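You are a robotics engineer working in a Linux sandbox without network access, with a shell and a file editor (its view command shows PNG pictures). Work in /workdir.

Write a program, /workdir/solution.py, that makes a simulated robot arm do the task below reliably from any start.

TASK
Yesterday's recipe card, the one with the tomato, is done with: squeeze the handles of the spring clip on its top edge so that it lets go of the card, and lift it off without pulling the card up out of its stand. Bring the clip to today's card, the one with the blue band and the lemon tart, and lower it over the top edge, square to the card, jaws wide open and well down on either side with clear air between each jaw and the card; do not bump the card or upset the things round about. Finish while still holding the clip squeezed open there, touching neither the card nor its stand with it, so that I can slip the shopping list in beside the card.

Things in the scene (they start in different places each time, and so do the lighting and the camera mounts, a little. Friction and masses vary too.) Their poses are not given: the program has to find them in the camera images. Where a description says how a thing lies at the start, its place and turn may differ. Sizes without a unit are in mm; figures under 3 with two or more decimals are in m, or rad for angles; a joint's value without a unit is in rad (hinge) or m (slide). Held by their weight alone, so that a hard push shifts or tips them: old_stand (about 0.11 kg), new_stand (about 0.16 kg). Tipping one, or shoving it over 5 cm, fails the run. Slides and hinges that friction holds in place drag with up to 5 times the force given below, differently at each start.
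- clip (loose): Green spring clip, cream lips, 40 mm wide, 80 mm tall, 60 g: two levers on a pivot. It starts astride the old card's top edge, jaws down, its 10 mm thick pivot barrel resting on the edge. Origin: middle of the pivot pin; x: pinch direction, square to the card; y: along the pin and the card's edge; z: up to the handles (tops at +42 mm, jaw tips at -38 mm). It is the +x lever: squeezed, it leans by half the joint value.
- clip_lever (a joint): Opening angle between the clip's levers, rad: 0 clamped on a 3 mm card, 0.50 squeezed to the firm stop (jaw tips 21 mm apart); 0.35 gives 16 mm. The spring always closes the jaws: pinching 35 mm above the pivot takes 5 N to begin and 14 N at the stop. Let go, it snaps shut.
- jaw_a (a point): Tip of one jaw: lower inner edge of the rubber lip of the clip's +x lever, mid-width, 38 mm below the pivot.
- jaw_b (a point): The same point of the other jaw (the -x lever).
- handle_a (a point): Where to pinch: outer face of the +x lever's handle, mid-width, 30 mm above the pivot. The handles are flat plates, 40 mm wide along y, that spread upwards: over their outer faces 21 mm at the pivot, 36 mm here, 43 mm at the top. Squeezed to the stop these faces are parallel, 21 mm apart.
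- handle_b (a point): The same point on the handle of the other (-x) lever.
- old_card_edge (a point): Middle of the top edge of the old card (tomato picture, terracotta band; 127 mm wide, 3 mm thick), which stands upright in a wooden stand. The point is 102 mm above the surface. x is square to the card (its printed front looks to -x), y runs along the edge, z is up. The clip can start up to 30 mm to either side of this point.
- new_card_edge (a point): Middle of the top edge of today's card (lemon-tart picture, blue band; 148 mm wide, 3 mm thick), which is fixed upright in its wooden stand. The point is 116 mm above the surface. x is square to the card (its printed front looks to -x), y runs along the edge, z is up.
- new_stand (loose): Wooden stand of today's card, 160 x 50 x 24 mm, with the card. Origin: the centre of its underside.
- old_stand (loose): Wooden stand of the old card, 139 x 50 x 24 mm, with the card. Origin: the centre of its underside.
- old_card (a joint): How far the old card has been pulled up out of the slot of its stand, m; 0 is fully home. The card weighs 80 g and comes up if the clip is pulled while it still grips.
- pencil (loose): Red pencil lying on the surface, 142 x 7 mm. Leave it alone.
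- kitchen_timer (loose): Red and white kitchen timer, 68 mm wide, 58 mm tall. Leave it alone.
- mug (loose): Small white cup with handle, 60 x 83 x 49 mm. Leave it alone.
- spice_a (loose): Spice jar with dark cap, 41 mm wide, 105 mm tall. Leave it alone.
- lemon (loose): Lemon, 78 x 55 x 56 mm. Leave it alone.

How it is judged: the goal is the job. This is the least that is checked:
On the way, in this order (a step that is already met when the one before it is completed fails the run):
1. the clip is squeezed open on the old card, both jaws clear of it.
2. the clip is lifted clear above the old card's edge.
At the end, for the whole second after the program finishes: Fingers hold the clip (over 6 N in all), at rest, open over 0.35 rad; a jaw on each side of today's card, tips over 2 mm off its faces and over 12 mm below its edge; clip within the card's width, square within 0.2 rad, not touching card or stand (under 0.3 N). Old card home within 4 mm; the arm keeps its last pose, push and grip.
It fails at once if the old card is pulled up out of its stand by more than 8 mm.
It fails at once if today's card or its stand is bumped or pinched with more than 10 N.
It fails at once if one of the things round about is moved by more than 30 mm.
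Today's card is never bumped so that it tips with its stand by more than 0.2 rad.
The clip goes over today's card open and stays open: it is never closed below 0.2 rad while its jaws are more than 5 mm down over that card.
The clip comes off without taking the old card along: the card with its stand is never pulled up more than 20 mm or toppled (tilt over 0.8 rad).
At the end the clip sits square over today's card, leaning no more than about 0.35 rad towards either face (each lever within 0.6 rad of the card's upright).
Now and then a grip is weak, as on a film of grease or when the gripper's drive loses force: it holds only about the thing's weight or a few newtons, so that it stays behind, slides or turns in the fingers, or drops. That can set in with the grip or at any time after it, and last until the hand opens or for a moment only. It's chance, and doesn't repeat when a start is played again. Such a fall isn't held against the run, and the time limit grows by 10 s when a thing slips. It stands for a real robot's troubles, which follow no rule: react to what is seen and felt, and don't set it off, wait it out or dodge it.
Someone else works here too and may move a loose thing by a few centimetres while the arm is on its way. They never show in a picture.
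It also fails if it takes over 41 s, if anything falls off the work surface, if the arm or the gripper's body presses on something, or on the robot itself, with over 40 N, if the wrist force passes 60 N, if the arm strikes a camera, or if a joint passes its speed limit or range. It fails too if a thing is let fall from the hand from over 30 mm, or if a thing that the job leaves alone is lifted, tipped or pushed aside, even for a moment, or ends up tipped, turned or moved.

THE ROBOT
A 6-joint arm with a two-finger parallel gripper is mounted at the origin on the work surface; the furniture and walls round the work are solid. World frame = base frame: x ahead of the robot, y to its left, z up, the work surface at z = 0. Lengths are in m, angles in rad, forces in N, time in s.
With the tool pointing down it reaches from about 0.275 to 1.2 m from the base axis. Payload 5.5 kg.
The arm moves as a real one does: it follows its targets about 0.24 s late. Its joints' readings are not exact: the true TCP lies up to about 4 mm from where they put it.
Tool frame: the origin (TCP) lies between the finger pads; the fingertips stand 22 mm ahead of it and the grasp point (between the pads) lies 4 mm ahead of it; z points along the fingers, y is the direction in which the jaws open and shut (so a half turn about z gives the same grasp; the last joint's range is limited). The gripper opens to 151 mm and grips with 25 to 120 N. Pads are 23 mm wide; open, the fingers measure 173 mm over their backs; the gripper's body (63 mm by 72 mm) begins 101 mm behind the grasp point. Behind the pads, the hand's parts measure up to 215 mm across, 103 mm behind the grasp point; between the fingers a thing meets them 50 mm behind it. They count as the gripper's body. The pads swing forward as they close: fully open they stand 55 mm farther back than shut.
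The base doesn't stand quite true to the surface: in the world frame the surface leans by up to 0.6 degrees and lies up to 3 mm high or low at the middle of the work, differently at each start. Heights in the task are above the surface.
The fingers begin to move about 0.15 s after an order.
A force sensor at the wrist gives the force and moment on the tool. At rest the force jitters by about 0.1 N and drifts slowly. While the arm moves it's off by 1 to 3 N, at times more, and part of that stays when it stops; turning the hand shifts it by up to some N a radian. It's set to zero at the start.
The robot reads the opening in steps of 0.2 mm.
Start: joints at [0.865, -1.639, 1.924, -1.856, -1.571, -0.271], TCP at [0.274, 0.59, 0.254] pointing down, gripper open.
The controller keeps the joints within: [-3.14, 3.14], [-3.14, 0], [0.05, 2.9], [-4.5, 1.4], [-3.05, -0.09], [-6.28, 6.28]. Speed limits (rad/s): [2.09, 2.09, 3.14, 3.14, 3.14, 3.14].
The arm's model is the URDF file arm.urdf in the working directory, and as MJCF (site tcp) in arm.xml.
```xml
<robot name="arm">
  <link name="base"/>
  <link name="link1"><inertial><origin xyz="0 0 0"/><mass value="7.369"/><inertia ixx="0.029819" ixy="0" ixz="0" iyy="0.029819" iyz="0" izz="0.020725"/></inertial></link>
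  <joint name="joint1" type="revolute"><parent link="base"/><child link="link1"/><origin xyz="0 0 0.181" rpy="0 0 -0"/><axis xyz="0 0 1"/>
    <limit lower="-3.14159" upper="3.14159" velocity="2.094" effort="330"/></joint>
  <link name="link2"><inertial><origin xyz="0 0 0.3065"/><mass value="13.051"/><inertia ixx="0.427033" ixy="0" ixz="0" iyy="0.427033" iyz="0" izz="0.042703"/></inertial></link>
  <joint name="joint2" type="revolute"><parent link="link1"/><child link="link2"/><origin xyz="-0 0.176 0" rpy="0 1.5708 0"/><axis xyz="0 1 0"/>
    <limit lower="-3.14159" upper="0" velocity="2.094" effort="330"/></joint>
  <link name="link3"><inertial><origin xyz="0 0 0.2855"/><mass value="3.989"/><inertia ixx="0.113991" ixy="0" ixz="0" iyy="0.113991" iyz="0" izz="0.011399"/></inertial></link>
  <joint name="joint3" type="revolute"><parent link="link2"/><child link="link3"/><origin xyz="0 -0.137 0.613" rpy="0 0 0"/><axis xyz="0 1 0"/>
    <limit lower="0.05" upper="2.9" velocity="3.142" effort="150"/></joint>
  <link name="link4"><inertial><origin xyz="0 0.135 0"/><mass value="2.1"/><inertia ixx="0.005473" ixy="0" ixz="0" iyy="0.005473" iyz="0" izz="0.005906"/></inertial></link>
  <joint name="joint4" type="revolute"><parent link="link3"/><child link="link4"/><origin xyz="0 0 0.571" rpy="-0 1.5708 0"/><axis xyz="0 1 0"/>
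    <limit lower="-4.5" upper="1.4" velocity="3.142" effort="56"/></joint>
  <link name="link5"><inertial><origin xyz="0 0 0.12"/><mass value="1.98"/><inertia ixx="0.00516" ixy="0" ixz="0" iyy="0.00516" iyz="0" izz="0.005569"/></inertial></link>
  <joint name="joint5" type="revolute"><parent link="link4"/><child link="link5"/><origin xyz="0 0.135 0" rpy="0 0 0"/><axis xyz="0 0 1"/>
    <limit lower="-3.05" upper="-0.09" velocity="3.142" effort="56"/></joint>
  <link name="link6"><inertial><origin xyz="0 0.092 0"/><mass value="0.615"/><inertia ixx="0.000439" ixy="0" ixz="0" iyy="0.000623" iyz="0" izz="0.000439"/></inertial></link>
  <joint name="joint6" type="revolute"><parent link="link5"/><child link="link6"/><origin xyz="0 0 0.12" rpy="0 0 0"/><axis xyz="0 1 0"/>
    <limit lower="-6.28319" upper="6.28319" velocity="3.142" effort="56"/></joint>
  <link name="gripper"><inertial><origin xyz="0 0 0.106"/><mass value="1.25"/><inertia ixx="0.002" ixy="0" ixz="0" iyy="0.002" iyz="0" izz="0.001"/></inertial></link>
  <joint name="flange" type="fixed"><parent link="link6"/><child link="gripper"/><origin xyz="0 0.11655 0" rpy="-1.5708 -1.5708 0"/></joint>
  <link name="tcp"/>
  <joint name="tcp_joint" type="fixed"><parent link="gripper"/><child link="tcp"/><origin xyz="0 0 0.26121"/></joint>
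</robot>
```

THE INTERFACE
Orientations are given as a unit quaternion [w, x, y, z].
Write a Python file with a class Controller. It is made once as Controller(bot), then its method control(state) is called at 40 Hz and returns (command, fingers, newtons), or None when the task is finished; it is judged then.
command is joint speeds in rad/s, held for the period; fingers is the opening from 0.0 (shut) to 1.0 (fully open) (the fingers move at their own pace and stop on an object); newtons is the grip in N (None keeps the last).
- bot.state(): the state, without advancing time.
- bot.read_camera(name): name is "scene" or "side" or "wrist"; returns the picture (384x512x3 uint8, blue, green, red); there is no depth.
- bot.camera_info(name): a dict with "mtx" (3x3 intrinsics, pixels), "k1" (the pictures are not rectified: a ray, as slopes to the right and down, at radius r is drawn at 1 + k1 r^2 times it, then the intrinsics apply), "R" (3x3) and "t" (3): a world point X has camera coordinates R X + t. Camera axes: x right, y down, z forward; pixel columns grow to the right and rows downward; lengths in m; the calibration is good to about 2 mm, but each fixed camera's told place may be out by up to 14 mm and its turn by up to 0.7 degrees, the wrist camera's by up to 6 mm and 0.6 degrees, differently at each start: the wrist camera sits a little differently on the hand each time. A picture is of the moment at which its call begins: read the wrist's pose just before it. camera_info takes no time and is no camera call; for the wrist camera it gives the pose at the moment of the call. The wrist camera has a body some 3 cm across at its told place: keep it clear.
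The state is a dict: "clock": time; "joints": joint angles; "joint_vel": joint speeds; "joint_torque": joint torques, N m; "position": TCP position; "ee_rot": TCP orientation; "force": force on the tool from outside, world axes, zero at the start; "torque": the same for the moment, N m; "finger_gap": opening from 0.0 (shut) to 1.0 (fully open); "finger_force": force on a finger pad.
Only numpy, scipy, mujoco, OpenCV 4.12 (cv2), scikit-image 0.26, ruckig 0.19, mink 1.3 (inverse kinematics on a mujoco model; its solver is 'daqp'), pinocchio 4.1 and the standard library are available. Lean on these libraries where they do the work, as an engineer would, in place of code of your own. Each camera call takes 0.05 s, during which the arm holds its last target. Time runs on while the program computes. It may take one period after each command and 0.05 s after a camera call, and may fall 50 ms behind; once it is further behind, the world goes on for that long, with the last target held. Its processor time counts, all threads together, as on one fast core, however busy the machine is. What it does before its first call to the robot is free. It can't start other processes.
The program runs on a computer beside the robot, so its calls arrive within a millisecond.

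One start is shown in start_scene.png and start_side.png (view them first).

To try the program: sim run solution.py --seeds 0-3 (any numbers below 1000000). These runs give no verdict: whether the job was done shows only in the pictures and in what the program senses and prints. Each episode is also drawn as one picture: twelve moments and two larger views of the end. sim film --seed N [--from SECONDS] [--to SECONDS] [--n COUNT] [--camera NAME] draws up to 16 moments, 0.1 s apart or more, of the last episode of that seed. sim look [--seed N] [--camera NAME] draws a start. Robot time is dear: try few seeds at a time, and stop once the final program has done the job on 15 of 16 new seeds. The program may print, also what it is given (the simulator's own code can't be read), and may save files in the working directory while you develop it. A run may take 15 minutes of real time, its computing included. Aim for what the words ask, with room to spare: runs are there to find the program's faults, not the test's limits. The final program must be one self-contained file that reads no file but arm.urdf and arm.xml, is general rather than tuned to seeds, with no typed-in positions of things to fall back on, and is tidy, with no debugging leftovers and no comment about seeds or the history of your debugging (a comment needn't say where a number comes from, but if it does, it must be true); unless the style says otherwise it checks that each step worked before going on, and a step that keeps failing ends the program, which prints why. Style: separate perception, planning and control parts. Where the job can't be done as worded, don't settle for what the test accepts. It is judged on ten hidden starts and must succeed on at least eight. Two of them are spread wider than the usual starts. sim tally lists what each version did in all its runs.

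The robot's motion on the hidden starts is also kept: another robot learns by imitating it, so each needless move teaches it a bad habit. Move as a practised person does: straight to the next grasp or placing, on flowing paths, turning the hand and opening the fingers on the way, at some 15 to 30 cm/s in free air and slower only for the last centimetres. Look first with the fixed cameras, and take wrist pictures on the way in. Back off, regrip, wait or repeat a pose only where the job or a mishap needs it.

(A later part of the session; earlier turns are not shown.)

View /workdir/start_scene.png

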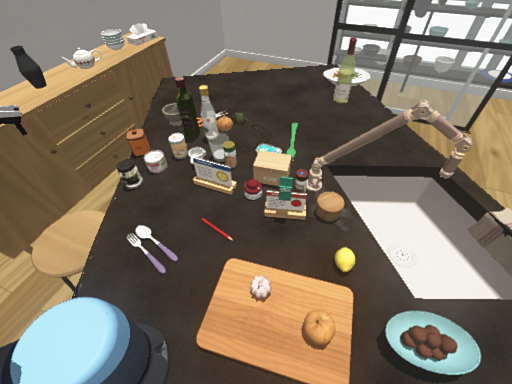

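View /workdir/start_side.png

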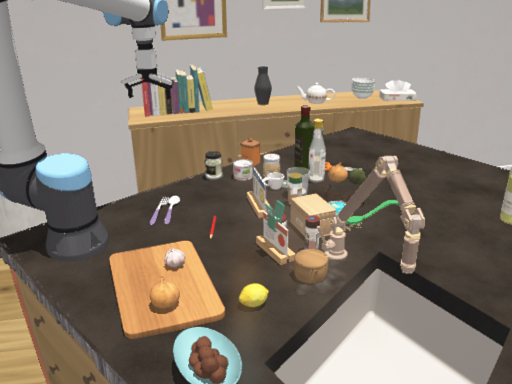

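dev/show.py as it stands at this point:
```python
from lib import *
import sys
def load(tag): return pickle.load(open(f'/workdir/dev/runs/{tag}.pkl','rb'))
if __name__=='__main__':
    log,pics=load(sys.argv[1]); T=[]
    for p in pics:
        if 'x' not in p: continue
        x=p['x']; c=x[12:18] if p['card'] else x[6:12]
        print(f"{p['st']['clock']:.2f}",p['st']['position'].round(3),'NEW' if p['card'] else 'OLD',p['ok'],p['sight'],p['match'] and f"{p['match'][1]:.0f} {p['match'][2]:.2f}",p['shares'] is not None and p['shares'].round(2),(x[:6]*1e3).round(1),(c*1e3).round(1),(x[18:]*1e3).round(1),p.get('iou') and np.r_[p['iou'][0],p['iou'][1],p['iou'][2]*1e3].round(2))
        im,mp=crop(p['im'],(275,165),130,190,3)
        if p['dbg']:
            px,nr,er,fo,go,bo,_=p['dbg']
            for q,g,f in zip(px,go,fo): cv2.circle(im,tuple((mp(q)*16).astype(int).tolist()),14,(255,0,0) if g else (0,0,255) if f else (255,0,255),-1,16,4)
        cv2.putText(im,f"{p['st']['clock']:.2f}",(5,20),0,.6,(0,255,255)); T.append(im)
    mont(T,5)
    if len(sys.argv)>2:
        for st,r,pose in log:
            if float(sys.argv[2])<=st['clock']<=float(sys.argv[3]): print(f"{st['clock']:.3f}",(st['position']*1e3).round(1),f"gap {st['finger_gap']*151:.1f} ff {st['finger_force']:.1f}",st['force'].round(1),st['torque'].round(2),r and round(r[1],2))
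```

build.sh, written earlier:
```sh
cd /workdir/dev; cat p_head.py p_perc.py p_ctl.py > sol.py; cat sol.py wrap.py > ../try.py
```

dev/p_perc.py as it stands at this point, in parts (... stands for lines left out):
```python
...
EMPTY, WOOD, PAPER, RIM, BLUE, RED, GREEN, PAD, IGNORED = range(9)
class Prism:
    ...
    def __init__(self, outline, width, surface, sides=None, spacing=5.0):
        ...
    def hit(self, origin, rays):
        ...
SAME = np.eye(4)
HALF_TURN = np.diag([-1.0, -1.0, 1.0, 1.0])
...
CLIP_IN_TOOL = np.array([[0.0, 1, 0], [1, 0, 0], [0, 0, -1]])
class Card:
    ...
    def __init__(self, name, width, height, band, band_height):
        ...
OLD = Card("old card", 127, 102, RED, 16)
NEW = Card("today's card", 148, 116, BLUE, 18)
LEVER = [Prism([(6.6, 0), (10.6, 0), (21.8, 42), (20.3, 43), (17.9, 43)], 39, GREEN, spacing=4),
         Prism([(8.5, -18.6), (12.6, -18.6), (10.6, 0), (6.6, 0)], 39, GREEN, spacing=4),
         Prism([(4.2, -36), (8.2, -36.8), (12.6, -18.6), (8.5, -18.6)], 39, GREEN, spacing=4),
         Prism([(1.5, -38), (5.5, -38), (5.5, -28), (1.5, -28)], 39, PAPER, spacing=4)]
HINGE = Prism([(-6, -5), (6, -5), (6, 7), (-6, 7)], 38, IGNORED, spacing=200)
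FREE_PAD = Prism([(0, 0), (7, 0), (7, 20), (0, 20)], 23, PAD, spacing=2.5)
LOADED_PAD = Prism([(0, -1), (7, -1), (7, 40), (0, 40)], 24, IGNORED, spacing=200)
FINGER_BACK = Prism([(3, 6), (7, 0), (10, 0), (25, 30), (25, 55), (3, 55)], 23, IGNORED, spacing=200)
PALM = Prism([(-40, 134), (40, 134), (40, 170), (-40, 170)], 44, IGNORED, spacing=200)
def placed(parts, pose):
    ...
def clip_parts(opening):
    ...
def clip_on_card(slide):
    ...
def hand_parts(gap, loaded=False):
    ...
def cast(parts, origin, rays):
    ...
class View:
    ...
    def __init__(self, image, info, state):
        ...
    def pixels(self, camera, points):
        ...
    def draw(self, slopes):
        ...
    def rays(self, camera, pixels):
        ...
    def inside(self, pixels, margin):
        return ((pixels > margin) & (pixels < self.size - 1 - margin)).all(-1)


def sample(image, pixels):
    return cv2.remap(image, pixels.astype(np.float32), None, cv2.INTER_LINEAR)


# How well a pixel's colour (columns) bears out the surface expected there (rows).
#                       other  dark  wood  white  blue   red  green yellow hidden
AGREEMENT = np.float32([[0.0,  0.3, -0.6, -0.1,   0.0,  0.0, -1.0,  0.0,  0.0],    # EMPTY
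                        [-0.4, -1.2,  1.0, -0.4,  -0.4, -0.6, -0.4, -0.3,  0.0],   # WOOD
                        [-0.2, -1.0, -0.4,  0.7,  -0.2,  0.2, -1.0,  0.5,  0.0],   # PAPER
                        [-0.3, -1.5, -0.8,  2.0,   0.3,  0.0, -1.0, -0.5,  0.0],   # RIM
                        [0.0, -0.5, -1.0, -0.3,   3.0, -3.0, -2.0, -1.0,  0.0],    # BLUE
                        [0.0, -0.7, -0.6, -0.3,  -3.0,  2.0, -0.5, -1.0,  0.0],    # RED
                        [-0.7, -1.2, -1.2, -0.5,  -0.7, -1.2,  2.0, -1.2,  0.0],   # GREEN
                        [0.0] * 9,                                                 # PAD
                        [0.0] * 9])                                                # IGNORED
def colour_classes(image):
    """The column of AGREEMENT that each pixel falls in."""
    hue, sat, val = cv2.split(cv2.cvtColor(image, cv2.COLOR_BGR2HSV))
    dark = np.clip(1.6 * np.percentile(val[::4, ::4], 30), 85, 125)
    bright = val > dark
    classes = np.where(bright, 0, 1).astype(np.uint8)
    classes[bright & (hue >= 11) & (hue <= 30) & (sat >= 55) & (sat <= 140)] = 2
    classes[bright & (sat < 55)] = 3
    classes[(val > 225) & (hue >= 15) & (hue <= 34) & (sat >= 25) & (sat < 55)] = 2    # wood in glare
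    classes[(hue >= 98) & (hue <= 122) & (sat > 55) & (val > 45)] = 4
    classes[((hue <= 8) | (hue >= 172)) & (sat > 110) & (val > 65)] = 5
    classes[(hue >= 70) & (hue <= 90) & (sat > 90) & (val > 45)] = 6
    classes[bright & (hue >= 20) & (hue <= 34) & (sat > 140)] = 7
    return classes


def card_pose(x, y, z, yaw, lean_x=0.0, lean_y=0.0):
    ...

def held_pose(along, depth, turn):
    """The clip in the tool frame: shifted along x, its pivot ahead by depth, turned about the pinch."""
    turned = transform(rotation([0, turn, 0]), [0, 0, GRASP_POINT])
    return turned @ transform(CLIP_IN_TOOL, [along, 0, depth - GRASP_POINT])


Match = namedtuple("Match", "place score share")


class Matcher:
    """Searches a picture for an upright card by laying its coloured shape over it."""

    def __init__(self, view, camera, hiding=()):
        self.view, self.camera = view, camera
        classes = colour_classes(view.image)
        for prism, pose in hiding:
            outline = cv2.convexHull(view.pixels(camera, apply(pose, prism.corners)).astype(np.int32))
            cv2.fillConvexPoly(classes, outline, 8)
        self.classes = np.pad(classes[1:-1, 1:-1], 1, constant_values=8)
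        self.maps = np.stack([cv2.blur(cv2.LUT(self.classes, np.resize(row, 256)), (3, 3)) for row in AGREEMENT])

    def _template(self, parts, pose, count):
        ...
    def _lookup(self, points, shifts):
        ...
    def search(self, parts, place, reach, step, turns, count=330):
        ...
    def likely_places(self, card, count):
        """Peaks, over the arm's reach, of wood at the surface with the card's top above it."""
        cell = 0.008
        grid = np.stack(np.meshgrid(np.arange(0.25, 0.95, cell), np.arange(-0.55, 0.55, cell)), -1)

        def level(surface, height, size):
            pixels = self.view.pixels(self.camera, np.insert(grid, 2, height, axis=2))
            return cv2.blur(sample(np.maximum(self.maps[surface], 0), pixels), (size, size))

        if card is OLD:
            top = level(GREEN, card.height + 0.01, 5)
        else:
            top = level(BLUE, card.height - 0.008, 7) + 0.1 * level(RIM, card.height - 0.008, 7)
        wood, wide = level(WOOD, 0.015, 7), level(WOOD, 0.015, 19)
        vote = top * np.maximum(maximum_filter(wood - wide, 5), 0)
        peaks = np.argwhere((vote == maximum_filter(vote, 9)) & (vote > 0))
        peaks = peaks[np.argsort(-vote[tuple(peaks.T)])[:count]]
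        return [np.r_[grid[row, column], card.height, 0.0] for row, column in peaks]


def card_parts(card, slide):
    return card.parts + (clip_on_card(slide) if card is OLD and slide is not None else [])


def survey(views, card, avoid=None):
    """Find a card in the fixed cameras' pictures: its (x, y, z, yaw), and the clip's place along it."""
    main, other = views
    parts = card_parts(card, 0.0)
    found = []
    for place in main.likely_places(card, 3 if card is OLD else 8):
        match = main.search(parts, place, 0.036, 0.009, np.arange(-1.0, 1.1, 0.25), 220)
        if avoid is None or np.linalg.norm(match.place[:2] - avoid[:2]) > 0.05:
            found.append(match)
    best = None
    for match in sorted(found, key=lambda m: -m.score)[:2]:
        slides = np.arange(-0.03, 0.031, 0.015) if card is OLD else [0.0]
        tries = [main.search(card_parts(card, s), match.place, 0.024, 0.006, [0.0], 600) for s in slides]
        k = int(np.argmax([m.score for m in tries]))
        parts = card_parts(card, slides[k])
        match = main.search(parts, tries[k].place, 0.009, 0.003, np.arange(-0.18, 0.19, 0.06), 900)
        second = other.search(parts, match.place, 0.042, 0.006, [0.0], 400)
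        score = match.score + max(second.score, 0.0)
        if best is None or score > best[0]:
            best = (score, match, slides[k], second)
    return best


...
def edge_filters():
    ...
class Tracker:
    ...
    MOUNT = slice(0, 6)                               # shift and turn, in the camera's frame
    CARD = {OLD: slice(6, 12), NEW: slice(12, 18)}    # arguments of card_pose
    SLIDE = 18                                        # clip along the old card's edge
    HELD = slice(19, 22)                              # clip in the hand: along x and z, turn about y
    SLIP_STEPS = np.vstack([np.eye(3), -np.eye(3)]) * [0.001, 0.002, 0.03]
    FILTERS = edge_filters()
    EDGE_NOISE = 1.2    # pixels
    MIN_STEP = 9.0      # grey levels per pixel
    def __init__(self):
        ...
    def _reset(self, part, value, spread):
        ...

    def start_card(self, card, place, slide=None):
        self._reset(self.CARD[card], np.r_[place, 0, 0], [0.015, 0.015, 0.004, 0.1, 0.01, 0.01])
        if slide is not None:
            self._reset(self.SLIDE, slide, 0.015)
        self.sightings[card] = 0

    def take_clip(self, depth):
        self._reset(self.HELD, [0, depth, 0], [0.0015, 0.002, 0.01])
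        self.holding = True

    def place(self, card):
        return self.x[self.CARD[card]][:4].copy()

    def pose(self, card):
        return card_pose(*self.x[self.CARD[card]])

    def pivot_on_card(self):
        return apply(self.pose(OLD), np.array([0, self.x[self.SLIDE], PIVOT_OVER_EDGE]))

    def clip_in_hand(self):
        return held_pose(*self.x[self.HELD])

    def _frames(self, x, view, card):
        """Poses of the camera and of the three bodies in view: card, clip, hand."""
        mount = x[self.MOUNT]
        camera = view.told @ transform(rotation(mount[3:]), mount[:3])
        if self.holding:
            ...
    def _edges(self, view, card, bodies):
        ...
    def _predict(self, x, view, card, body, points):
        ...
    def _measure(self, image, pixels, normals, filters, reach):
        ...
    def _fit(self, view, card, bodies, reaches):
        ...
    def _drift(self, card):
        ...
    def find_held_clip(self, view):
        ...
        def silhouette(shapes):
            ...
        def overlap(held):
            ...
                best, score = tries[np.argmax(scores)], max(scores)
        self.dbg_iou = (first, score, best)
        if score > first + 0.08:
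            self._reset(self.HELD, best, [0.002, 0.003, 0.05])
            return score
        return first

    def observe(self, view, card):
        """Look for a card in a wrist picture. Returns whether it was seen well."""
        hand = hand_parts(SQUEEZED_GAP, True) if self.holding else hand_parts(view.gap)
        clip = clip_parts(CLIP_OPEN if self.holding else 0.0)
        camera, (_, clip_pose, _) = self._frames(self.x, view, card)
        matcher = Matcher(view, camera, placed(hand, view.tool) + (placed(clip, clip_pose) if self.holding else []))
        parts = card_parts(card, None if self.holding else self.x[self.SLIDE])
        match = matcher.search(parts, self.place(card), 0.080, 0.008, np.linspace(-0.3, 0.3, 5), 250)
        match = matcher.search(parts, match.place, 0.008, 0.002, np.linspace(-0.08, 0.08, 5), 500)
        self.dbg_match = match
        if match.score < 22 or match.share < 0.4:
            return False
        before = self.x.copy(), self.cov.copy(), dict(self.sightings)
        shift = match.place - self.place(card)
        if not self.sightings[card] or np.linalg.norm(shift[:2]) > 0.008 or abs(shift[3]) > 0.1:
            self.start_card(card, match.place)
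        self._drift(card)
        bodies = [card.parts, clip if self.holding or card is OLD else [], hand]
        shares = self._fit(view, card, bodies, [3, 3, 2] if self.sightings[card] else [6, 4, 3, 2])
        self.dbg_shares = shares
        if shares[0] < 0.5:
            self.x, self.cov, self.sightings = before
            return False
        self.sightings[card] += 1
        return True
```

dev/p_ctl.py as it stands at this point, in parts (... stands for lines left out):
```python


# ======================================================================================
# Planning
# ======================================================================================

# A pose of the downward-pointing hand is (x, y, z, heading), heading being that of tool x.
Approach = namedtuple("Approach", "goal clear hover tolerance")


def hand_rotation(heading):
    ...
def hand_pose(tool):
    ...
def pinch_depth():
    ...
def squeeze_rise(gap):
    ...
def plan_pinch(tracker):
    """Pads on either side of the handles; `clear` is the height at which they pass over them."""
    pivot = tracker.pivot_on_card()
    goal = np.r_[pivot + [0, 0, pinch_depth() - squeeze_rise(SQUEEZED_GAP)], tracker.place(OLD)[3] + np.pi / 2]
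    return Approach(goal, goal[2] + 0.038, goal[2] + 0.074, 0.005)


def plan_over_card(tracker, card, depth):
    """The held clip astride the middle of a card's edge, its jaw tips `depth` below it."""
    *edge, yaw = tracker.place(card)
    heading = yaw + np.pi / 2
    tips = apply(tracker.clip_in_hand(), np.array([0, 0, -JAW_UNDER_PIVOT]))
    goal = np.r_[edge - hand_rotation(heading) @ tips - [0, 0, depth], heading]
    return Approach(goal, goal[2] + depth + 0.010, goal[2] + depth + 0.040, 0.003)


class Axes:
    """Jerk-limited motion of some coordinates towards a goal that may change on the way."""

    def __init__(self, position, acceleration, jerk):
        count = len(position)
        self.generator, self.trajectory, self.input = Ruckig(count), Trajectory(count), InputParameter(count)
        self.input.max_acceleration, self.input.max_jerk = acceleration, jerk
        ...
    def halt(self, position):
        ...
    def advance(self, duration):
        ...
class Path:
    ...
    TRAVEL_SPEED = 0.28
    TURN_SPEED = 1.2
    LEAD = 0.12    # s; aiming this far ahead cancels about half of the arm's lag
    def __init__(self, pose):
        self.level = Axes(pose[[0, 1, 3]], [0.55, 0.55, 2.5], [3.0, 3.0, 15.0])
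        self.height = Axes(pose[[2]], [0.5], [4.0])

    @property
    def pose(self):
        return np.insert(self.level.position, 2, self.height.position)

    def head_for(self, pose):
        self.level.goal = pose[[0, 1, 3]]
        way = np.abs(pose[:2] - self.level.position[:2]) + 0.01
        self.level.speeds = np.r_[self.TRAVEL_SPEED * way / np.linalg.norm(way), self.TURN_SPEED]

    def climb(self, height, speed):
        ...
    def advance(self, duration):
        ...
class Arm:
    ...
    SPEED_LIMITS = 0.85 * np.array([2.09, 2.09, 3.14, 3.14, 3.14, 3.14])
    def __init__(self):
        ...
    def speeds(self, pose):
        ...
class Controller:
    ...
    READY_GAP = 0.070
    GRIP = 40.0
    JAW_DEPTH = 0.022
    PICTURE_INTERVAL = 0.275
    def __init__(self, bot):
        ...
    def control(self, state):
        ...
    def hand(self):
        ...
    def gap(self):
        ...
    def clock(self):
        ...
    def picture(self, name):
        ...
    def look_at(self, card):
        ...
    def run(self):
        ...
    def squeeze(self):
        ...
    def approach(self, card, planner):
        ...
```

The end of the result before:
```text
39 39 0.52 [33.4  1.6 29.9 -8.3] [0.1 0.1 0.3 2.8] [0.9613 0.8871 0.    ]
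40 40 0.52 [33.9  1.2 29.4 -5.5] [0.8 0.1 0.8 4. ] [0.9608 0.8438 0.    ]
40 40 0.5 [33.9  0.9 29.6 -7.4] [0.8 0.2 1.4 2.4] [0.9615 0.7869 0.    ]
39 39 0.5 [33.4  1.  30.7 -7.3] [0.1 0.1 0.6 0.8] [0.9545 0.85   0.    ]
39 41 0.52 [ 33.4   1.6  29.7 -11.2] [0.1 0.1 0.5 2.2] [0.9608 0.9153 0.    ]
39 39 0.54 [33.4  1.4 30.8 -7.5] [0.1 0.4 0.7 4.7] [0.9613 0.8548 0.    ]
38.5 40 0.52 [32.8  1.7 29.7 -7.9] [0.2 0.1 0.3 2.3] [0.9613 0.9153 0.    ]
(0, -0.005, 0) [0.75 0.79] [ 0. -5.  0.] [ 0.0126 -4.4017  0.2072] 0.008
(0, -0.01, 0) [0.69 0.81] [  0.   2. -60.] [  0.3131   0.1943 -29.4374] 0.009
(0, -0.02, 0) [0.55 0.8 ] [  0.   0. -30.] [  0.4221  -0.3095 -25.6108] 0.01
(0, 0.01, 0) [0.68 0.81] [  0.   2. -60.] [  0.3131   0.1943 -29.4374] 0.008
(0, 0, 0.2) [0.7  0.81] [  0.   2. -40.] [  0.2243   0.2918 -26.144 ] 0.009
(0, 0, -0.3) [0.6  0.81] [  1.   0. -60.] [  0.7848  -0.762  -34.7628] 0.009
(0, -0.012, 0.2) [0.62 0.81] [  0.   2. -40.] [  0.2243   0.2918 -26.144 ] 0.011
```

```bash
cd /workdir/dev; python - <<'E'
s=open('p_perc.py').read()
a=s.index("def survey("); b=s.index("# ======================================================================================\n# Perception: tracking")
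s=s[:a]+'''def survey(matchers, card, avoid=None):
    """Find a card anywhere in reach: its (x, y, z, yaw) and the clip's place along it, or None.

    Each picture in turn is searched, until one shows the card well; the others back it up.
    """
    for main in matchers:
        rough = [main.search(card_parts(card, 0.0), place, 0.036, 0.009, np.linspace(-1, 1, 9), 220)
                 for place in main.likely_places(card, 3 if card is OLD else 8)]
        rough = [match for match in rough if avoid is None or np.linalg.norm(match.place[:2] - avoid[:2]) > 0.04]
        found = []
        for match in sorted(rough, key=lambda match: -match.score)[:2]:
            slides = np.linspace(-0.03, 0.03, 5) if card is OLD else [0.0]
            match, slide = max(((main.search(card_parts(card, slide), match.place, 0.024, 0.006, [0.0], 600), slide)
                                for slide in slides), key=lambda pair: pair[0].score)
            parts = card_parts(card, slide)
            match = main.search(parts, match.place, 0.009, 0.003, np.linspace(-0.18, 0.18, 7), 900)
            backing = sum(max(other.search(parts, match.place, 0.042, 0.006, [0.0], 400).score, 0.0)
                          for other in matchers if other is not main)
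            if match.score > 20 and match.share > 0.3:
                found.append((match.score + backing, match.place, slide))
        if found:
            return max(found, key=lambda entry: entry[0])[1:]
    return None


'''+s[b:]
s=s.replace('''def card_parts(''','''    def bare_patches(self):
        """Points of the surface, and how far each is from anything that is not the dark worktop."""
        grid = reach_grid()
        pixels = self.view.pixels(self.camera, np.insert(grid, 2, 0.0, axis=2))
        bare = sample(np.float32(self.classes == DARK), pixels) > 0.5
        room = cv2.distanceTransform(np.pad(np.uint8(bare), 1), cv2.DIST_L2, 5)[1:-1, 1:-1] * CELL
        return grid.reshape(-1, 2), room.ravel()


def card_parts(''').replace("for row, column in peaks]\n\n\n","for row, column in peaks]\n\n")
s=s.replace('''        cell = 0.008
        grid = np.stack(np.meshgrid(np.arange(0.25, 0.95, cell), np.arange(-0.55, 0.55, cell)), -1)
''','''        grid = reach_grid()
''')
s=s.replace('''Match = named''','''CELL = 0.008


def reach_grid():
    """Cells over the part of the surface in front of the robot."""
    return np.stack(np.meshgrid(np.arange(0.25, 0.95, CELL), np.arange(-0.55, 0.55, CELL)), -1)


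Match = named''')
s=s.replace('''# How well a pixel's''','''OTHER, DARK, WOODY, WHITISH, BLUISH, REDDISH, GREENISH, YELLOWISH, HIDDEN = range(9)

# How well a pixel's''')
s=s.replace("np.where(bright, 0, 1)","np.where(bright, OTHER, DARK)")
for k,n in zip(range(2,8),"WOODY WHITISH BLUISH REDDISH GREENISH YELLOWISH".split()): s=s.replace(f")] = {k}",f")] = {n}")
s=s.replace("outline, 8)","outline, HIDDEN)").replace("constant_values=8","constant_values=HIDDEN").replace("!= 8]","!= HIDDEN]").replace("== 6\n","== GREENISH\n")
s=s.replace('''    def take_clip(self, depth):
        self._reset(self.HELD, [0, depth, 0], [0.0015, 0.002, 0.01])
        self.holding = True
''','''    def take_clip(self, depth):
        self._reset(self.HELD, [0, depth, 0], [0.0015, 0.002, 0.01])
        self.holding = True

    def leave_clip(self):
        self.holding = False
        self.sightings[OLD] = 0
        self._reset(self.SLIDE, self.x[self.SLIDE], 0.005)
''')
open('p_perc.py','w').write(s)

s=open('p_ctl.py').read()
a=s.index("def plan_over_card"); b=s.index("class Axes")
s=s[:a]+'''def plan_astride(tracker, card, along, depth):
    """The held clip astride a card, `along` from the middle of its edge, jaw tips `depth` below it."""
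    edge = apply(tracker.pose(card), np.array([0, along, 0]))
    heading = tracker.place(card)[3] + np.pi / 2
    goal = np.r_[edge - hand_rotation(heading) @ tracker.jaws_in_hand() - [0, 0, depth], heading]
    return Approach(goal, goal[2] + depth + 0.010, goal[2] + depth + 0.040, 0.003)


def plan_rest(patches, near):
    """A roomy point of the surface close by, on which the clip can be stood."""
    points, room = patches
    room = np.where(np.linalg.norm(points, axis=1) > 0.35, room, 0.0)
    cost = np.linalg.norm(points - near, axis=1) + 20 * np.maximum(0.08 - room, 0.0)
    if room[cost.argmin()] < 0.05:
        raise Failure("the grip is weak, and there is no room to set the clip down and take it again")
    return points[cost.argmin()]


'''+s[b:]
a=s.index("class Controller")
s=s[:a]+'''class GripTrouble(Exception):
    """The clip is no longer held as it should be."""


class Controller:
    """Runs the job, which is written as generators that yield once every period."""

    READY_GAP = 0.070
    GRIP = 40.0
    JAW_DEPTH = 0.022     # of the jaw tips below today's edge: midway between too shallow and touching
    SEATED_DEPTH = JAW_UNDER_PIVOT - PIVOT_OVER_EDGE
    BUMP = 5.0            # N
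    TRIES = 4

    def __init__(self, bot):
        self.bot, self.arm, self.tracker = bot, Arm(), Tracker()
        self.state = self.path = self.path_clock = self.patches = None
        self.fingers, self.last_picture = 1.0, -np.inf
        self.job = self.run()

    def control(self, state):
        self.state = state
        self.hand = hand_pose(tool_pose(state))
        self.gap, self.clock = state["finger_gap"] * FULL_GAP, state["clock"]
        if self.path is None:
            self.arm.target = np.array(state["joints"])
            self.path = Path(self.hand)
        try:
            next(self.job)
        except StopIteration:
            return None
        except Failure as why:
            print("Giving up:", why)
            return None
        # The target stands still during a camera call; that time is made up over a few periods.
        behind = 0.0 if self.path_clock is None else np.clip(self.clock - self.path_clock, 0.0, 0.05)
        duration = PERIOD + min(behind, 0.7 * PERIOD)
        self.path_clock = self.clock - behind + duration
        return self.arm.speeds(self.path.advance(duration)), self.fingers, self.GRIP

    # ---- the job ----

    def run(self):
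        self.find_cards()
        for _ in range(self.TRIES):
            try:
                if not self.tracker.holding:
                    yield from self.take_clip()
                yield from self.lift_clear()
                yield from self.lower_over_card()
                return
            except GripTrouble as trouble:
                print(f"{self.clock:.1f} s: {trouble}")
                yield from self.mend_grip()
        raise Failure("the grip on the clip keeps failing")

    def find_cards(self):
        matchers = [Matcher(view, view.told) for view in map(self.picture, ("scene", "side"))]
        self.patches = matchers[0].bare_patches()
        for card in (OLD, NEW):
            self.locate(matchers, card)

    def take_clip(self):
        self.fingers = self.READY_GAP / FULL_GAP
        yield from self.approach(OLD, lambda: plan_pinch(self.tracker))
        yield from self.squeeze()
        self.look_at(OLD)

    def lift_clear(self):
        """Rise until the jaws are above any card that they are astride, or can be carried over one."""
        while True:
            self.check_grip()
            if self.picture_due(0.25):
                self.look_at_clip()
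            card = self.card_between_jaws() or NEW
            self.path.climb(plan_astride(self.tracker, NEW, 0.0, 0.0).hover, 0.10)
            if self.hand[2] > plan_astride(self.tracker, card, 0.0, 0.0).clear:
                return
            yield

    def lower_over_card(self):
        """Go down over today's card, and finish once a picture at rest shows the clip in place."""
        def planner():
            return plan_astride(self.tracker, NEW, 0.0, self.JAW_DEPTH)

        for _ in range(self.TRIES):
            yield from self.approach(NEW, planner)
            yield from self.settle(self.check_grip)
            seen = self.look_at(NEW)
            self.check_grip()
            error = planner().goal - self.hand
            if seen and np.linalg.norm(error[:2]) < 0.002 and abs(error[2]) < 0.003 and abs(error[3]) < 0.03:
                return
        raise Failure("the clip could not be seen in place over today's card")

    # ---- looking ----

    def picture(self, name):
        self.last_picture = self.clock
        state, info = self.bot.state(), self.bot.camera_info(name)
        return View(self.bot.read_camera(name), info, state)

    def picture_due(self, interval):
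        return self.clock - self.last_picture > interval - PERIOD / 2

    def locate(self, matchers, card):
        found = survey(matchers, card, self.tracker.place(OLD) if card is NEW else None)
        if found is None:
            raise Failure(f"{card.name} was not found")
        self.tracker.start_card(card, found[0], found[1] if card is OLD else None)

    def look_at_clip(self):
        view = self.picture("wrist")
        if self.tracker.holding and abs(view.gap - SQUEEZED_GAP) < 0.004:
            self.tracker.find_held_clip(view)
        return view

    def look_at(self, card):
        return self.tracker.observe(self.look_at_clip(), card)

    def look_again(self, card):
        """Rise for a wider view, and search all of it for a card that is not where it was."""
        print(f"{self.clock:.1f} s: {card.name} is not where it was")
        self.path.climb(self.path.pose[2] + 0.08, 0.2)
        yield from self.settle()
        wrist, scene = self.picture("wrist"), self.picture("scene")
        self.locate([self.tracker.matcher(wrist), Matcher(scene, scene.told)], card)

    # ---- moving ----

    def settle(self, check=lambda: None, within=0.0006):
        start = self.clock
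        while self.clock - start < 3.0:
            check()
            yield
            if np.linalg.norm((self.path.goal - self.hand)[:3]) < within and self.path.time_left == 0:
                return

    def approach(self, card, planner):
        """Travel to a card and sink onto it, as far as the alignment so far allows."""
        start, unseen, upsets, free_force = self.clock, 0, 0, None
        while self.clock - start < 15.0 and upsets < 3:
            plan = planner()
            way = np.linalg.norm(plan.goal[:2] - self.hand[:2])
            above = self.hand[2] - plan.clear
            if way < 0.13 and self.picture_due(0.15 if -0.01 < above < 0.02 else 0.275):
                unseen = 0 if self.look_at(card) else unseen + (way < 0.04)
                plan = planner()
            elif self.tracker.holding and self.picture_due(0.5):
                self.look_at_clip()
            if self.tracker.holding:
                self.check_grip()
            miss = np.linalg.norm(plan.goal[:2] - self.hand[:2]) + 0.03 * abs(plan.goal[3] - self.hand[3])
            astride = above < -0.006 and way < 0.10
            if not astride or free_force is None:
                free_force = self.state["force"]
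            bumped = np.linalg.norm(self.state["force"] - free_force) > self.BUMP
            if astride and (bumped or miss > plan.tolerance + 0.003 or unseen >= 3):
                print(f"{self.clock:.1f} s: backing off from {card.name}")
                self.path.brake(self.hand)
                self.path.climb(plan.clear + 0.01, 0.10)
                yield from self.settle(within=0.005)
                upsets += 1
                continue
            if unseen >= 3:
                yield from self.look_again(card)
                unseen, upsets = 0, upsets + 1
                continue
            self.path.head_for(plan.goal)
            sightings = 0 if unseen else self.tracker.sightings[card]
            if astride or (sightings >= 2 and miss < plan.tolerance):
                self.path.climb(plan.goal[2], 0.07)
            elif sightings and self.path.level.time_left < 0.35 and miss < 0.05:
                self.path.climb(plan.clear, 0.09)
            else:
                drop = plan.hover - self.path.pose[2]
                self.path.climb(plan.hover, 0.12 if drop > 0 else
                                np.clip(-drop / max(self.path.level.time_left - 0.4, 0.2), 0.03, 0.12))
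            if miss < 0.0015 and abs(plan.goal[2] - self.hand[2]) < 0.003:
                return
            yield
        raise Failure(f"the hand could not be brought down on {card.name}")

    def squeeze(self):
        """Close on the handles and press them together, rising with them."""
        base, start = self.path.goal[2], self.clock
        self.tracker.take_clip(pinch_depth())
        while self.clock - start < 1.4:
            order = REST_GAP + 0.002 - 0.045 * max(self.clock - start - 0.15, 0.0)
            self.fingers = order / FULL_GAP if order > SQUEEZED_GAP - 0.004 else 0.0
            self.path.climb(base + squeeze_rise(max(order, self.gap - 0.011)), 0.03)
            if self.gap < SQUEEZED_GAP + 0.001 and self.state["finger_force"] > 0.7 * self.GRIP:
                break
            yield
        self.check_grip()

    # ---- a failing grip ----

    def clip_is_gone(self):
        return self.gap < SQUEEZED_GAP - 0.008

    def clip_is_closing(self):
        return self.gap > SQUEEZED_GAP + 0.002

    def clip_has_slipped(self):
        along, depth, turn = self.tracker.x[Tracker.HELD]
        return depth - pinch_depth() > 0.008 or abs(along) > 0.008 or abs(turn) > 0.2

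    def check_grip(self):
        if self.clip_is_gone():
            raise GripTrouble("the clip is not in the fingers")
        if self.clip_is_closing():
            raise GripTrouble("the fingers do not hold the clip open")
        if self.clip_has_slipped():
            raise GripTrouble("the clip has slipped in the fingers")

    def jaws(self):
        return self.hand[:3] + hand_rotation(self.hand[3]) @ self.tracker.jaws_in_hand()

    def card_between_jaws(self, above=0.012):
        for card in (OLD, NEW):
            across, along, height = apply(np.linalg.inv(self.tracker.pose(card)), self.jaws())
            if abs(across) < 0.012 and abs(along) < card.width / 2 and height < above:
                return card
        return None

    def mend_grip(self):
        """Get the clip to where it is supported, let go of it, and take it afresh."""
        card = self.card_between_jaws()
        if card is not None:
            self.path.brake(self.hand)
        else:
            self.path.head_for(self.path.stopping_pose())
            self.path.climb(max(self.hand[2], plan_astride(self.tracker, NEW, 0.0, 0.0).hover), 0.12)
        yield from self.settle(within=0.002)
        self.look_at_clip()
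        try:
            if self.clip_is_gone():
                yield from self.go_back_for_clip()
            elif self.clip_is_closing():
                card = self.card_between_jaws(above=-0.004)
                yield from self.regrip(self.READY_GAP) if card else self.regrip_on_surface()
            elif self.clip_has_slipped():
                yield from self.put_clip_back()
        except GripTrouble as trouble:
            print(f"{self.clock:.1f} s: {trouble}")

    def go_back_for_clip(self):
        """The clip has left the fingers; it can be taken again if it is still on the old card."""
        self.tracker.leave_clip()
        self.fingers = self.READY_GAP / FULL_GAP
        self.path.climb(plan_pinch(self.tracker).hover, 0.15)
        yield from self.settle(within=0.01)

    def put_clip_back(self):
        """Seat the open clip on the old card again and let go, ready for a fresh grip."""
        yield from self.regrip(self.READY_GAP)

    def regrip(self, gap):
        """Open the fingers round the supported clip, move the pads to the pinch, and squeeze."""
        yield

    def regrip_on_surface(self):
        yield
'''
s=s.replace('''    def head_for(self''','''    @property
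    def goal(self):
        return np.insert(self.level.goal, 2, self.height.goal)

    @property
    def time_left(self):
        return max(self.level.time_left, self.height.time_left)

    def stopping_pose(self):
        """Where an easy stop would end."""
        return self.pose + 0.35 * np.insert(self.level.velocity, 2, self.height.velocity)

    def brake(self, pose):
        """Stop at once at the given pose: the arm's present one, for it is behind the path."""
        self.level.halt(pose[[0, 1, 3]])
        self.height.halt(pose[[2]])

    def head_for(self''')
open('p_ctl.py','w').write(s)
s=open('p_perc.py').read()
s=s.replace('''    def clip_in_hand(self):
        return held_pose(*self.x[self.HELD])
''','''    def jaws_in_hand(self):
        """The point midway between the jaw tips, in the tool frame."""
        return apply(held_pose(*self.x[self.HELD]), np.array([0, 0, -JAW_UNDER_PIVOT]))
''')
a=s.index("    def observe("); b=s.index("        parts = card_parts(card, None if")
s=s[:a]+'''    def _hand_and_clip(self, view):
        if self.holding:
            return hand_parts(SQUEEZED_GAP, loaded=True), clip_parts(CLIP_OPEN)
        return hand_parts(view.gap), clip_parts(0.0)

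    def matcher(self, view):
        """A matcher for a wrist picture that leaves out the hand and what it holds."""
        hand, clip = self._hand_and_clip(view)
        camera, (_, clip_pose, _) = self._frames(self.x, view, OLD)
        return Matcher(view, camera, placed(hand, view.tool) + (placed(clip, clip_pose) if self.holding else []))

    def observe(self, view, card):
        """Look for a card in a wrist picture. Returns whether it was seen well."""
        hand, clip = self._hand_and_clip(view)
        matcher = self.matcher(view)
'''+s[b:]
s=s.replace("match.score < 22","match.score < 18")
open('p_perc.py','w').write(s)
E
cat > touch.py <<'E'

_B2=Controller
class Controller(_B2):
    def run(s):
        yield from super().run()
        for _ in range(10): yield
        f0=s.state['force'][2]; s.path.climb(s.hand[2]-.02,.004)
        while s.state['force'][2]-f0<1.0 and s.clock<18: yield
        print('touch at est. depth',(s.tracker.place(NEW)[2]-s.jaws()[2])*1e3,'held',s.tracker.x[19:22]*1e3)
        s.path.brake(s.hand); s.path.climb(s.hand[2]+.008,.05)
        yield from s.settle()
E
sh build.sh; cat ../try.py touch.py > ../try_touch.py; cd ..; sim run try_touch.py --seeds 6-9
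```

```text
seed 6: stopped at 17.17 s: the program stopped with an error, or used up its computing time (17.17 s, 0.12 s of it while the program computed)
  peaks (forces smoothed over 0.04 s; joint_speed as a share of its limit): {'wrist_N': 6.65, 'joint_speed': 0.31}
  printed:
    Traceback (most recent call last):
      File "/workdir/try_touch.py", line 1061, in control
        pickle.dump((s.log,s.pics),open(f'/workdir/dev/runs/{tag}.pkl','wb')); print('tag',tag)
        ~~~~~~~~~~~^^^^^^^^^^^^^^^^^^^^^^^^^^^^^^^^^^^^^^^^^^^^^^^^^^^^^^^^^^
    OSError: [Errno 27] File too large
    touch at est. depth 31.18425446785035 held [  2.20456394  29.37966183 -29.89353201]
seed 7: stopped at 14.91 s: the program stopped with an error, or used up its computing time (14.91 s, 0.11 s of it while the program computed)
  peaks (forces smoothed over 0.04 s; joint_speed as a share of its limit): {'wrist_N': 7.22, 'joint_speed': 0.32}
  printed:
    Traceback (most recent call last):
      File "/workdir/try_touch.py", line 1061, in control
        pickle.dump((s.log,s.pics),open(f'/workdir/dev/runs/{tag}.pkl','wb')); print('tag',tag)
        ~~~~~~~~~~~^^^^^^^^^^^^^^^^^^^^^^^^^^^^^^^^^^^^^^^^^^^^^^^^^^^^^^^^^^
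    OSError: [Errno 27] File too large
    touch at est. depth 30.308331914692747 held [  1.69907815  30.1197079  -17.93956955]
seed 8: stopped at 16.51 s: the program stopped with an error, or used up its computing time (16.51 s, 0.11 s of it while the program computed)
  peaks (forces smoothed over 0.04 s; joint_speed as a share of its limit): {'wrist_N': 6.06, 'joint_speed': 0.34}; upsets: ['new_stand was moved 16 mm at 10.9 s']
  printed:
    Traceback (most recent call last):
      File "/workdir/try_touch.py", line 1061, in control
        pickle.dump((s.log,s.pics),open(f'/workdir/dev/runs/{tag}.pkl','wb')); print('tag',tag)
        ~~~~~~~~~~~^^^^^^^^^^^^^^^^^^^^^^^^^^^^^^^^^^^^^^^^^^^^^^^^^^^^^^^^^^
    OSError: [Errno 27] File too large
    touch at est. depth 30.34398369905271 held [  1.65599537  30.22834068 -25.24936787]
seed 9: ran (11.0 s, 0.12 s of it while the program computed)
  peaks (forces smoothed over 0.04 s; joint_speed as a share of its limit): {'wrist_N': 7.07, 'joint_speed': 0.37}
  printed:
    8.1 s: the clip has slipped in the fingers
    8.6 s: the clip has slipped in the fingers
    9.3 s: the clip has slipped in the fingers
    9.4 s: the clip has slipped in the fingers
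    Giving up: the grip on the clip keeps failing
    tag 94561
seed 6 drawn, picture: /workdir/pics/film_22_6.png
seed 7 drawn, picture: /workdir/pics/film_22_7.png
seed 8 drawn, picture: /workdir/pics/film_22_8.png
seed 9 drawn, picture: /workdir/pics/film_22_9.png
4 run
```

```bash
cd /workdir/dev; python show.py 94561 5 10 | awk 'NR<26 || NR%3==0'; cd ..; sim film --seed 8 --from 9.6 --to 12.6 --n 16 --camera side; ls -la dev/runs
```

View /workdir/dev/m.png

```text
3.02 [ 0.399 -0.064  0.208] OLD True 1 50 0.69 [0.9  0.89 0.97] [-2.   0.2  2.4  0.2 -1.9  0.2] [ 441.1 -202.   102.9  256.4    0.6    0.6] [5.9 0.  0.  0. ] None
3.10 [ 0.403 -0.083  0.208] OLD True 2 54 0.67 [0.92 0.88 0.97] [-2.   0.2  2.5  0.  -2.1  0.3] [ 440.8 -201.6  102.9  256.5    1.6    0.6] [5.7 0.  0.  0. ] None
3.17 [ 0.406 -0.1    0.208] OLD True 3 57 0.65 [0.9  0.85 0.97] [-1.9  0.2  2.6  0.1 -2.3  0.3] [ 440.4 -201.1  102.5  256.5    2.5    0.8] [5.5 0.  0.  0. ] None
3.25 [ 0.408 -0.114  0.208] OLD True 4 59 0.66 [0.88 0.91 0.97] [-1.9  0.3  2.6  0.3 -2.4  0.3] [ 440.3 -200.7  102.1  256.5    3.     0.9] [5.2 0.  0.  0. ] None
3.33 [ 0.41  -0.125  0.209] OLD True 5 56 0.61 [0.9  0.93 0.95] [-1.9  0.3  2.6  0.5 -2.5  0.2] [ 440.1 -200.2  101.6  256.     3.4    1.1] [5. 0. 0. 0.] None
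3.40 [ 0.413 -0.136  0.209] OLD True 6 61 0.67 [0.89 0.92 0.97] [-1.9  0.3  2.6  0.6 -2.6  0.4] [ 439.9 -199.8  101.3  255.7    3.7    1.1] [4.7 0.  0.  0. ] None
3.48 [ 0.416 -0.147  0.209] OLD True 7 64 0.71 [0.85 0.91 0.97] [-1.8  0.4  2.6  0.7 -2.8  0.3] [ 439.7 -199.6  101.1  255.7    3.6    1.3] [4.5 0.  0.  0. ] None
3.55 [ 0.418 -0.157  0.209] OLD True 8 63 0.71 [0.81 0.92 0.97] [-1.8  0.4  2.7  0.8 -2.9  0.3] [ 439.5 -199.3  100.9  255.5    3.6    1.4] [4.3 0.  0.  0. ] None
3.62 [ 0.42  -0.165  0.208] OLD True 9 64 0.73 [0.77 0.9  0.97] [-1.8  0.4  2.6  0.9 -3.1  0.3] [ 439.4 -199.1  100.7  255.5    3.7    1.6] [4.1 0.  0.  0. ] None
3.70 [ 0.422 -0.173  0.207] OLD True 10 63 0.72 [0.77 0.92 0.97] [-1.7  0.4  2.7  1.  -3.1  0.2] [ 439.2 -198.9  100.6  255.5    3.7    1.5] [4. 0. 0. 0.] None
3.77 [ 0.424 -0.18   0.207] OLD True 11 63 0.72 [0.75 0.9  0.97] [-1.7  0.5  2.7  1.  -3.2  0.1] [ 439.1 -198.7  100.6  255.9    3.7    1.3] [3.9 0.  0.  0. ] None
3.85 [ 0.426 -0.185  0.207] OLD True 12 61 0.70 [0.75 0.92 0.97] [-1.7  0.4  2.7  0.9 -3.3  0. ] [ 439.  -198.6  100.5  256.2    3.7    1.6] [3.8 0.  0.  0. ] None
3.92 [ 0.428 -0.19   0.206] OLD True 13 64 0.74 [0.76 0.94 0.97] [-1.7  0.4  2.7  0.9 -3.3  0. ] [ 438.9 -198.5  100.5  256.2    4.     1.8] [3.7 0.  0.  0. ] None
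4.00 [ 0.43  -0.193  0.207] OLD True 14 55 0.63 [0.78 0.92 0.97] [-1.7  0.4  2.7  0.8 -3.3  0. ] [ 438.9 -198.3  100.4  256.     4.2    2. ] [3.6 0.  0.  0. ] None
4.08 [ 0.432 -0.195  0.206] OLD True 15 40 0.46 [0.76 0.92 0.97] [-1.7  0.4  2.7  0.8 -3.4  0. ] [ 438.8 -198.2  100.4  256.2    4.4    2.2] [3.5 0.  0.  0. ] None
4.15 [ 0.433 -0.197  0.206] OLD True 16 43 0.50 [0.75 0.9  0.97] [-1.7  0.4  2.7  0.8 -3.4 -0. ] [ 438.8 -198.   100.4  256.7    4.3    2.2] [3.5 0.  0.  0. ] None
4.22 [ 0.435 -0.197  0.205] OLD True 17 49 0.58 [0.75 0.92 0.97] [-1.7  0.4  2.7  0.8 -3.4 -0.1] [ 438.7 -197.9  100.3  256.7    4.5    2.4] [3.4 0.  0.  0. ] None
4.30 [ 0.436 -0.197  0.203] OLD True 18 40 0.46 [0.75 0.92 0.97] [-1.7  0.4  2.7  0.8 -3.5 -0.1] [ 438.6 -197.7  100.3  256.8    4.7    2.5] [3.3 0.  0.  0. ] None
4.38 [ 0.437 -0.197  0.201] OLD True 19 44 0.49 [0.75 0.9  0.97] [-1.7  0.4  2.7  0.8 -3.5 -0.1] [ 438.6 -197.6  100.3  256.4    4.8    2.6] [3.2 0.  0.  0. ] None
4.45 [ 0.438 -0.196  0.197] OLD True 20 51 0.58 [0.75 0.91 0.97] [-1.7  0.4  2.7  0.8 -3.6 -0.1] [ 438.5 -197.6  100.3  256.4    5.     2.6] [3.2 0.  0.  0. ] None
4.53 [ 0.438 -0.195  0.193] OLD True 21 51 0.59 [0.77 0.91 0.97] [-1.7  0.4  2.7  0.7 -3.6 -0.1] [ 438.5 -197.5  100.4  256.     5.3    3. ] [3.1 0.  0.  0. ] None
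4.60 [ 0.438 -0.195  0.189] OLD True 22 53 0.61 [0.76 0.91 0.97] [-1.6  0.4  2.7  0.7 -3.6 -0.2] [ 438.4 -197.6  100.4  255.9    5.6    3.1] [3. 0. 0. 0.] None
4.67 [ 0.438 -0.195  0.185] OLD True 23 49 0.56 [0.78 0.91 0.97] [-1.6  0.4  2.7  0.6 -3.6 -0.2] [ 438.4 -197.5  100.4  255.6    6.6    3.3] [2.9 0.  0.  0. ] None
4.75 [ 0.438 -0.195  0.183] OLD True 24 52 0.59 [0.78 0.91 0.97] [-1.6  0.4  2.7  0.6 -3.8 -0.2] [ 438.3 -197.4  100.5  255.4    7.4    3.3] [2.8 0.  0.  0. ] None
4.83 [ 0.438 -0.195  0.18 ] OLD True 25 55 0.62 [0.79 0.9  0.97] [-1.6  0.4  2.7  0.5 -3.9 -0.2] [ 438.3 -197.3  100.5  255.4    8.     3.4] [2.8 0.  0.  0. ] None
4.97 [ 0.438 -0.195  0.176] OLD True 27 55 0.63 [0.84 0.91 0.97] [-1.6  0.4  2.7  0.5 -4.  -0.2] [ 438.2 -197.   100.8  255.2   10.1    3.6] [2.6 0.  0.  0. ] None
5.20 [ 0.438 -0.195  0.167] OLD True 30 59 0.66 [0.86 0.88 0.97] [-1.5  0.4  2.7  0.5 -4.1 -0.2] [ 438.1 -196.7  101.1  255.4   12.7    3.6] [2.3 0.  0.  0. ] None
5.42 [ 0.438 -0.194  0.158] OLD True 33 65 0.73 [0.86 0.89 0.97] [-1.5  0.4  2.7  0.5 -4.1 -0.3] [ 438.  -196.6  101.2  255.5   13.6    3.7] [2.2 0.  0.  0. ] None
5.65 [ 0.438 -0.195  0.149] OLD True 36 59 0.68 [0.87 0.9  0.97] [-1.5  0.4  2.7  0.5 -4.1 -0.4] [ 438.  -196.7  101.2  255.5   13.8    3.7] [2.1 0.  0.  0. ] None
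5.88 [ 0.438 -0.195  0.14 ] OLD True 39 65 0.74 [0.87 0.9  1.  ] [-1.5  0.4  2.7  0.6 -4.2 -0.3] [ 438.  -196.7  101.2  255.1   13.9    3.7] [2. 0. 0. 0.] None
6.95 [ 0.438 -0.195  0.139] OLD True 42 36 0.76 [0.87 0.86 0.  ] [-1.5  0.4  2.7  0.7 -4.4 -0.3] [ 437.9 -196.6  101.3  255.2   13.6    3.7] [ 1.9  0.3 32.7 -0.8] [   0.61    0.67    0.     33.31 -120.  ]
5.200 [ 437.6 -194.6  166.7] gap 69.9 ff 0.0 [-0.5  0.   0.1] [-0.05 -0.04  0.02] 0.46
5.425 [ 437.5 -194.5  157.7] gap 69.9 ff 0.0 [ 0.7 -0.  -0.5] [-0.05 -0.03  0.01] 0.46
5.650 [ 437.5 -194.6  148.8] gap 69.9 ff 0.0 [-0.4 -0.2 -0.3] [-0.04 -0.03  0.01] 0.46
5.875 [ 437.5 -194.8  139.8] gap 69.9 ff 0.0 [-0.1  0.5 -0.7] [-0.04 -0.03 -0.  ] 0.46
6.100 [ 437.5 -194.8  132.8] gap 69.9 ff 0.0 [ 0.   0.1 -0.6] [-0.02 -0.02 -0.01] 0.3
6.175 [ 437.5 -194.9  132.1] gap 69.9 ff 0.0 [-0.2 -0.1 -0.7] [-0.02 -0.02  0.01] 0.3
6.250 [ 437.5 -194.9  132.3] gap 67.5 ff 0.0 [-0.   0.  -0.6] [-0.03 -0.04 -0.  ] 0.28
6.325 [ 437.5 -195.   132.6] gap 55.8 ff 0.0 [-0.2 -0.2 -0.5] [-0.02 -0.03  0.  ] 0.25
6.400 [ 437.5 -195.   132.9] gap 44.0 ff 0.0 [-0.2 -0.2 -0.7] [-0.01 -0.03 -0.  ] 0.23
6.475 [ 437.7 -195.1  133.3] gap 39.7 ff 5.8 [-0.1 -0.   5.5] [0.04 0.22 0.01] 0.21
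6.550 [ 437.8 -195.3  134.5] gap 36.4 ff 6.8 [-0.2  0.7  5.1] [ 0.09  0.24 -0.  ] 0.19
6.625 [ 437.8 -195.2  135.8] gap 33.0 ff 7.3 [-0.5  0.3  0.1] [-0.07  0.03 -0.  ] 0.16
6.700 [ 437.6 -195.   137.1] gap 29.7 ff 8.2 [ 0.2 -0.  -1.4] [-0.01 -0.02 -0.01] 0.14
6.775 [ 437.5 -195.   138.2] gap 26.3 ff 9.3 [-0.3 -0.1 -1.4] [-0.03 -0.04  0.  ] 0.12
6.850 [ 437.5 -195.   139. ] gap 23.0 ff 10.4 [-0.2 -0.1 -0.9] [-0.03 -0.02 -0.01] 0.0
6.925 [ 437.6 -195.   139.3] gap 19.9 ff 18.0 [-0.2 -0.2 -0.9] [-0.03 -0.   -0.  ] 0.0
7.150 [ 437.5 -194.9  139.5] gap 18.9 ff 40.8 [-0.3 -0.4 -1.2] [-0.03 -0.04 -0.02] 0.0
7.375 [ 437.4 -194.9  141.6] gap 18.9 ff 40.8 [ 0.  -0.9 -1.3] [-0.02 -0.03  0.01] 0.0
7.600 [ 437.5 -194.9  151.5] gap 18.9 ff 40.8 [-0.7  0.2 -1.3] [-0.01 -0.   -0.01] 0.0
7.825 [ 437.6 -195.   165.2] gap 18.9 ff 40.8 [ 0.4  0.2 -1.5] [-0.01 -0.03 -0.01] 0.0
8.050 [ 437.6 -195.   178.2] gap 18.9 ff 40.8 [ 0.6  0.  -1.4] [-0.03 -0.02  0.01] 0.0
8.225 [ 437.7 -195.1  187.2] gap 18.9 ff 40.8 [0.3 0.1 1.5] [-0.03 -0.04  0.01] 0.0
8.300 [ 437.8 -195.2  185.8] gap 18.9 ff 40.8 [-0.  -0.2 -0.8] [-0.03 -0.04 -0.02] 0.0
8.375 [ 437.6 -195.   183. ] gap 18.9 ff 40.8 [-0.3 -0.4 -1.3] [-0.04 -0.01 -0.01] 0.0
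8.450 [ 437.5 -194.9  181. ] gap 18.9 ff 40.8 [-0.2 -0.2 -2.1] [-0.02 -0.04  0.02] 0.0
8.575 [ 437.5 -194.9  179.3] gap 18.9 ff 40.8 [-0.4  0.1 -1.1] [-0.01 -0.01  0.  ] 0.0
8.650 [ 437.5 -194.9  178.8] gap 18.9 ff 40.8 [-0.5  0.4 -1.2] [-0.02 -0.02 -0.01] 0.0
8.725 [ 437.4 -194.8  179.2] gap 18.9 ff 40.7 [-0.3  0.4 -1.6] [-0.02 -0.03 -0.01] 0.0
8.800 [ 437.4 -194.8  181.9] gap 18.9 ff 40.7 [-0.4  0.5 -1.6] [-0.02 -0.03 -0.01] 0.0
8.875 [ 437.4 -194.8  187.2] gap 18.9 ff 40.7 [ 0.8  0.3 -2.4] [-0.03 -0.02  0.  ] 0.0
8.950 [ 437.5 -194.9  194.7] gap 18.9 ff 40.7 [-0.6  0.3 -2.4] [-0.04 -0.02  0.  ] 0.0
9.025 [ 437.6 -195.1  203. ] gap 18.9 ff 40.8 [-1.  -0.1 -1.6] [-0.01 -0.04 -0.02] 0.0
9.100 [ 437.7 -195.2  210.7] gap 18.9 ff 40.8 [-1.  -0.4 -0.8] [-0.03 -0.02 -0.  ] 0.0
9.175 [ 437.8 -195.2  216.4] gap 18.9 ff 40.8 [-0.1  0.6  0.4] [-0.03 -0.03 -0.01] 0.0
9.250 [ 437.8 -195.2  219.7] gap 18.9 ff 40.8 [-0.4 -0.5 -0.3] [-0.03 -0.03  0.  ] 0.0
9.375 [ 437.6 -195.1  221.3] gap 18.9 ff 40.8 [-0.3  0.4 -1.4] [-0.02 -0.03  0.  ] 0.0
9.550 [ 437.5 -195.   221.6] gap 18.9 ff 40.8 [ 0.   0.1 -1.3] [ 0.   -0.03  0.  ] None
picture: /workdir/pics/part_0_8.png
total 301320
drwxr-xr-x 2 agent agent     4096 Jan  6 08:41 .
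drwxr-xr-x 3 agent agent     4096 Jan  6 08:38 ..
-rw-r--r-- 1 agent agent 13036800 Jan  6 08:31 00226.pkl
-rw-r--r-- 1 agent agent 12844995 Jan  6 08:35 04794.pkl
-rw-r--r-- 1 agent agent 67108864 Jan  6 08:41 27967.pkl
-rw-r--r-- 1 agent agent 13555894 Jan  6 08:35 60106.pkl
-rw-r--r-- 1 agent agent 12276318 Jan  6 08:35 60549.pkl
-rw-r--r-- 1 agent agent 67108864 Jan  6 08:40 80007.pkl
-rw-r--r-- 1 agent agent 14774378 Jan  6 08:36 86573.pkl
-rw-r--r-- 1 agent agent 67108864 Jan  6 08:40 93901.pkl
-rw-r--r-- 1 agent agent 40706798 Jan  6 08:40 94561.pkl
```

```text
read_image /workdir/dev/m.png failed: ret.returncode=1, ret.stderr=b'convert: the picture is 1950x5130 pixels; each side may be at most 4096\n'
```

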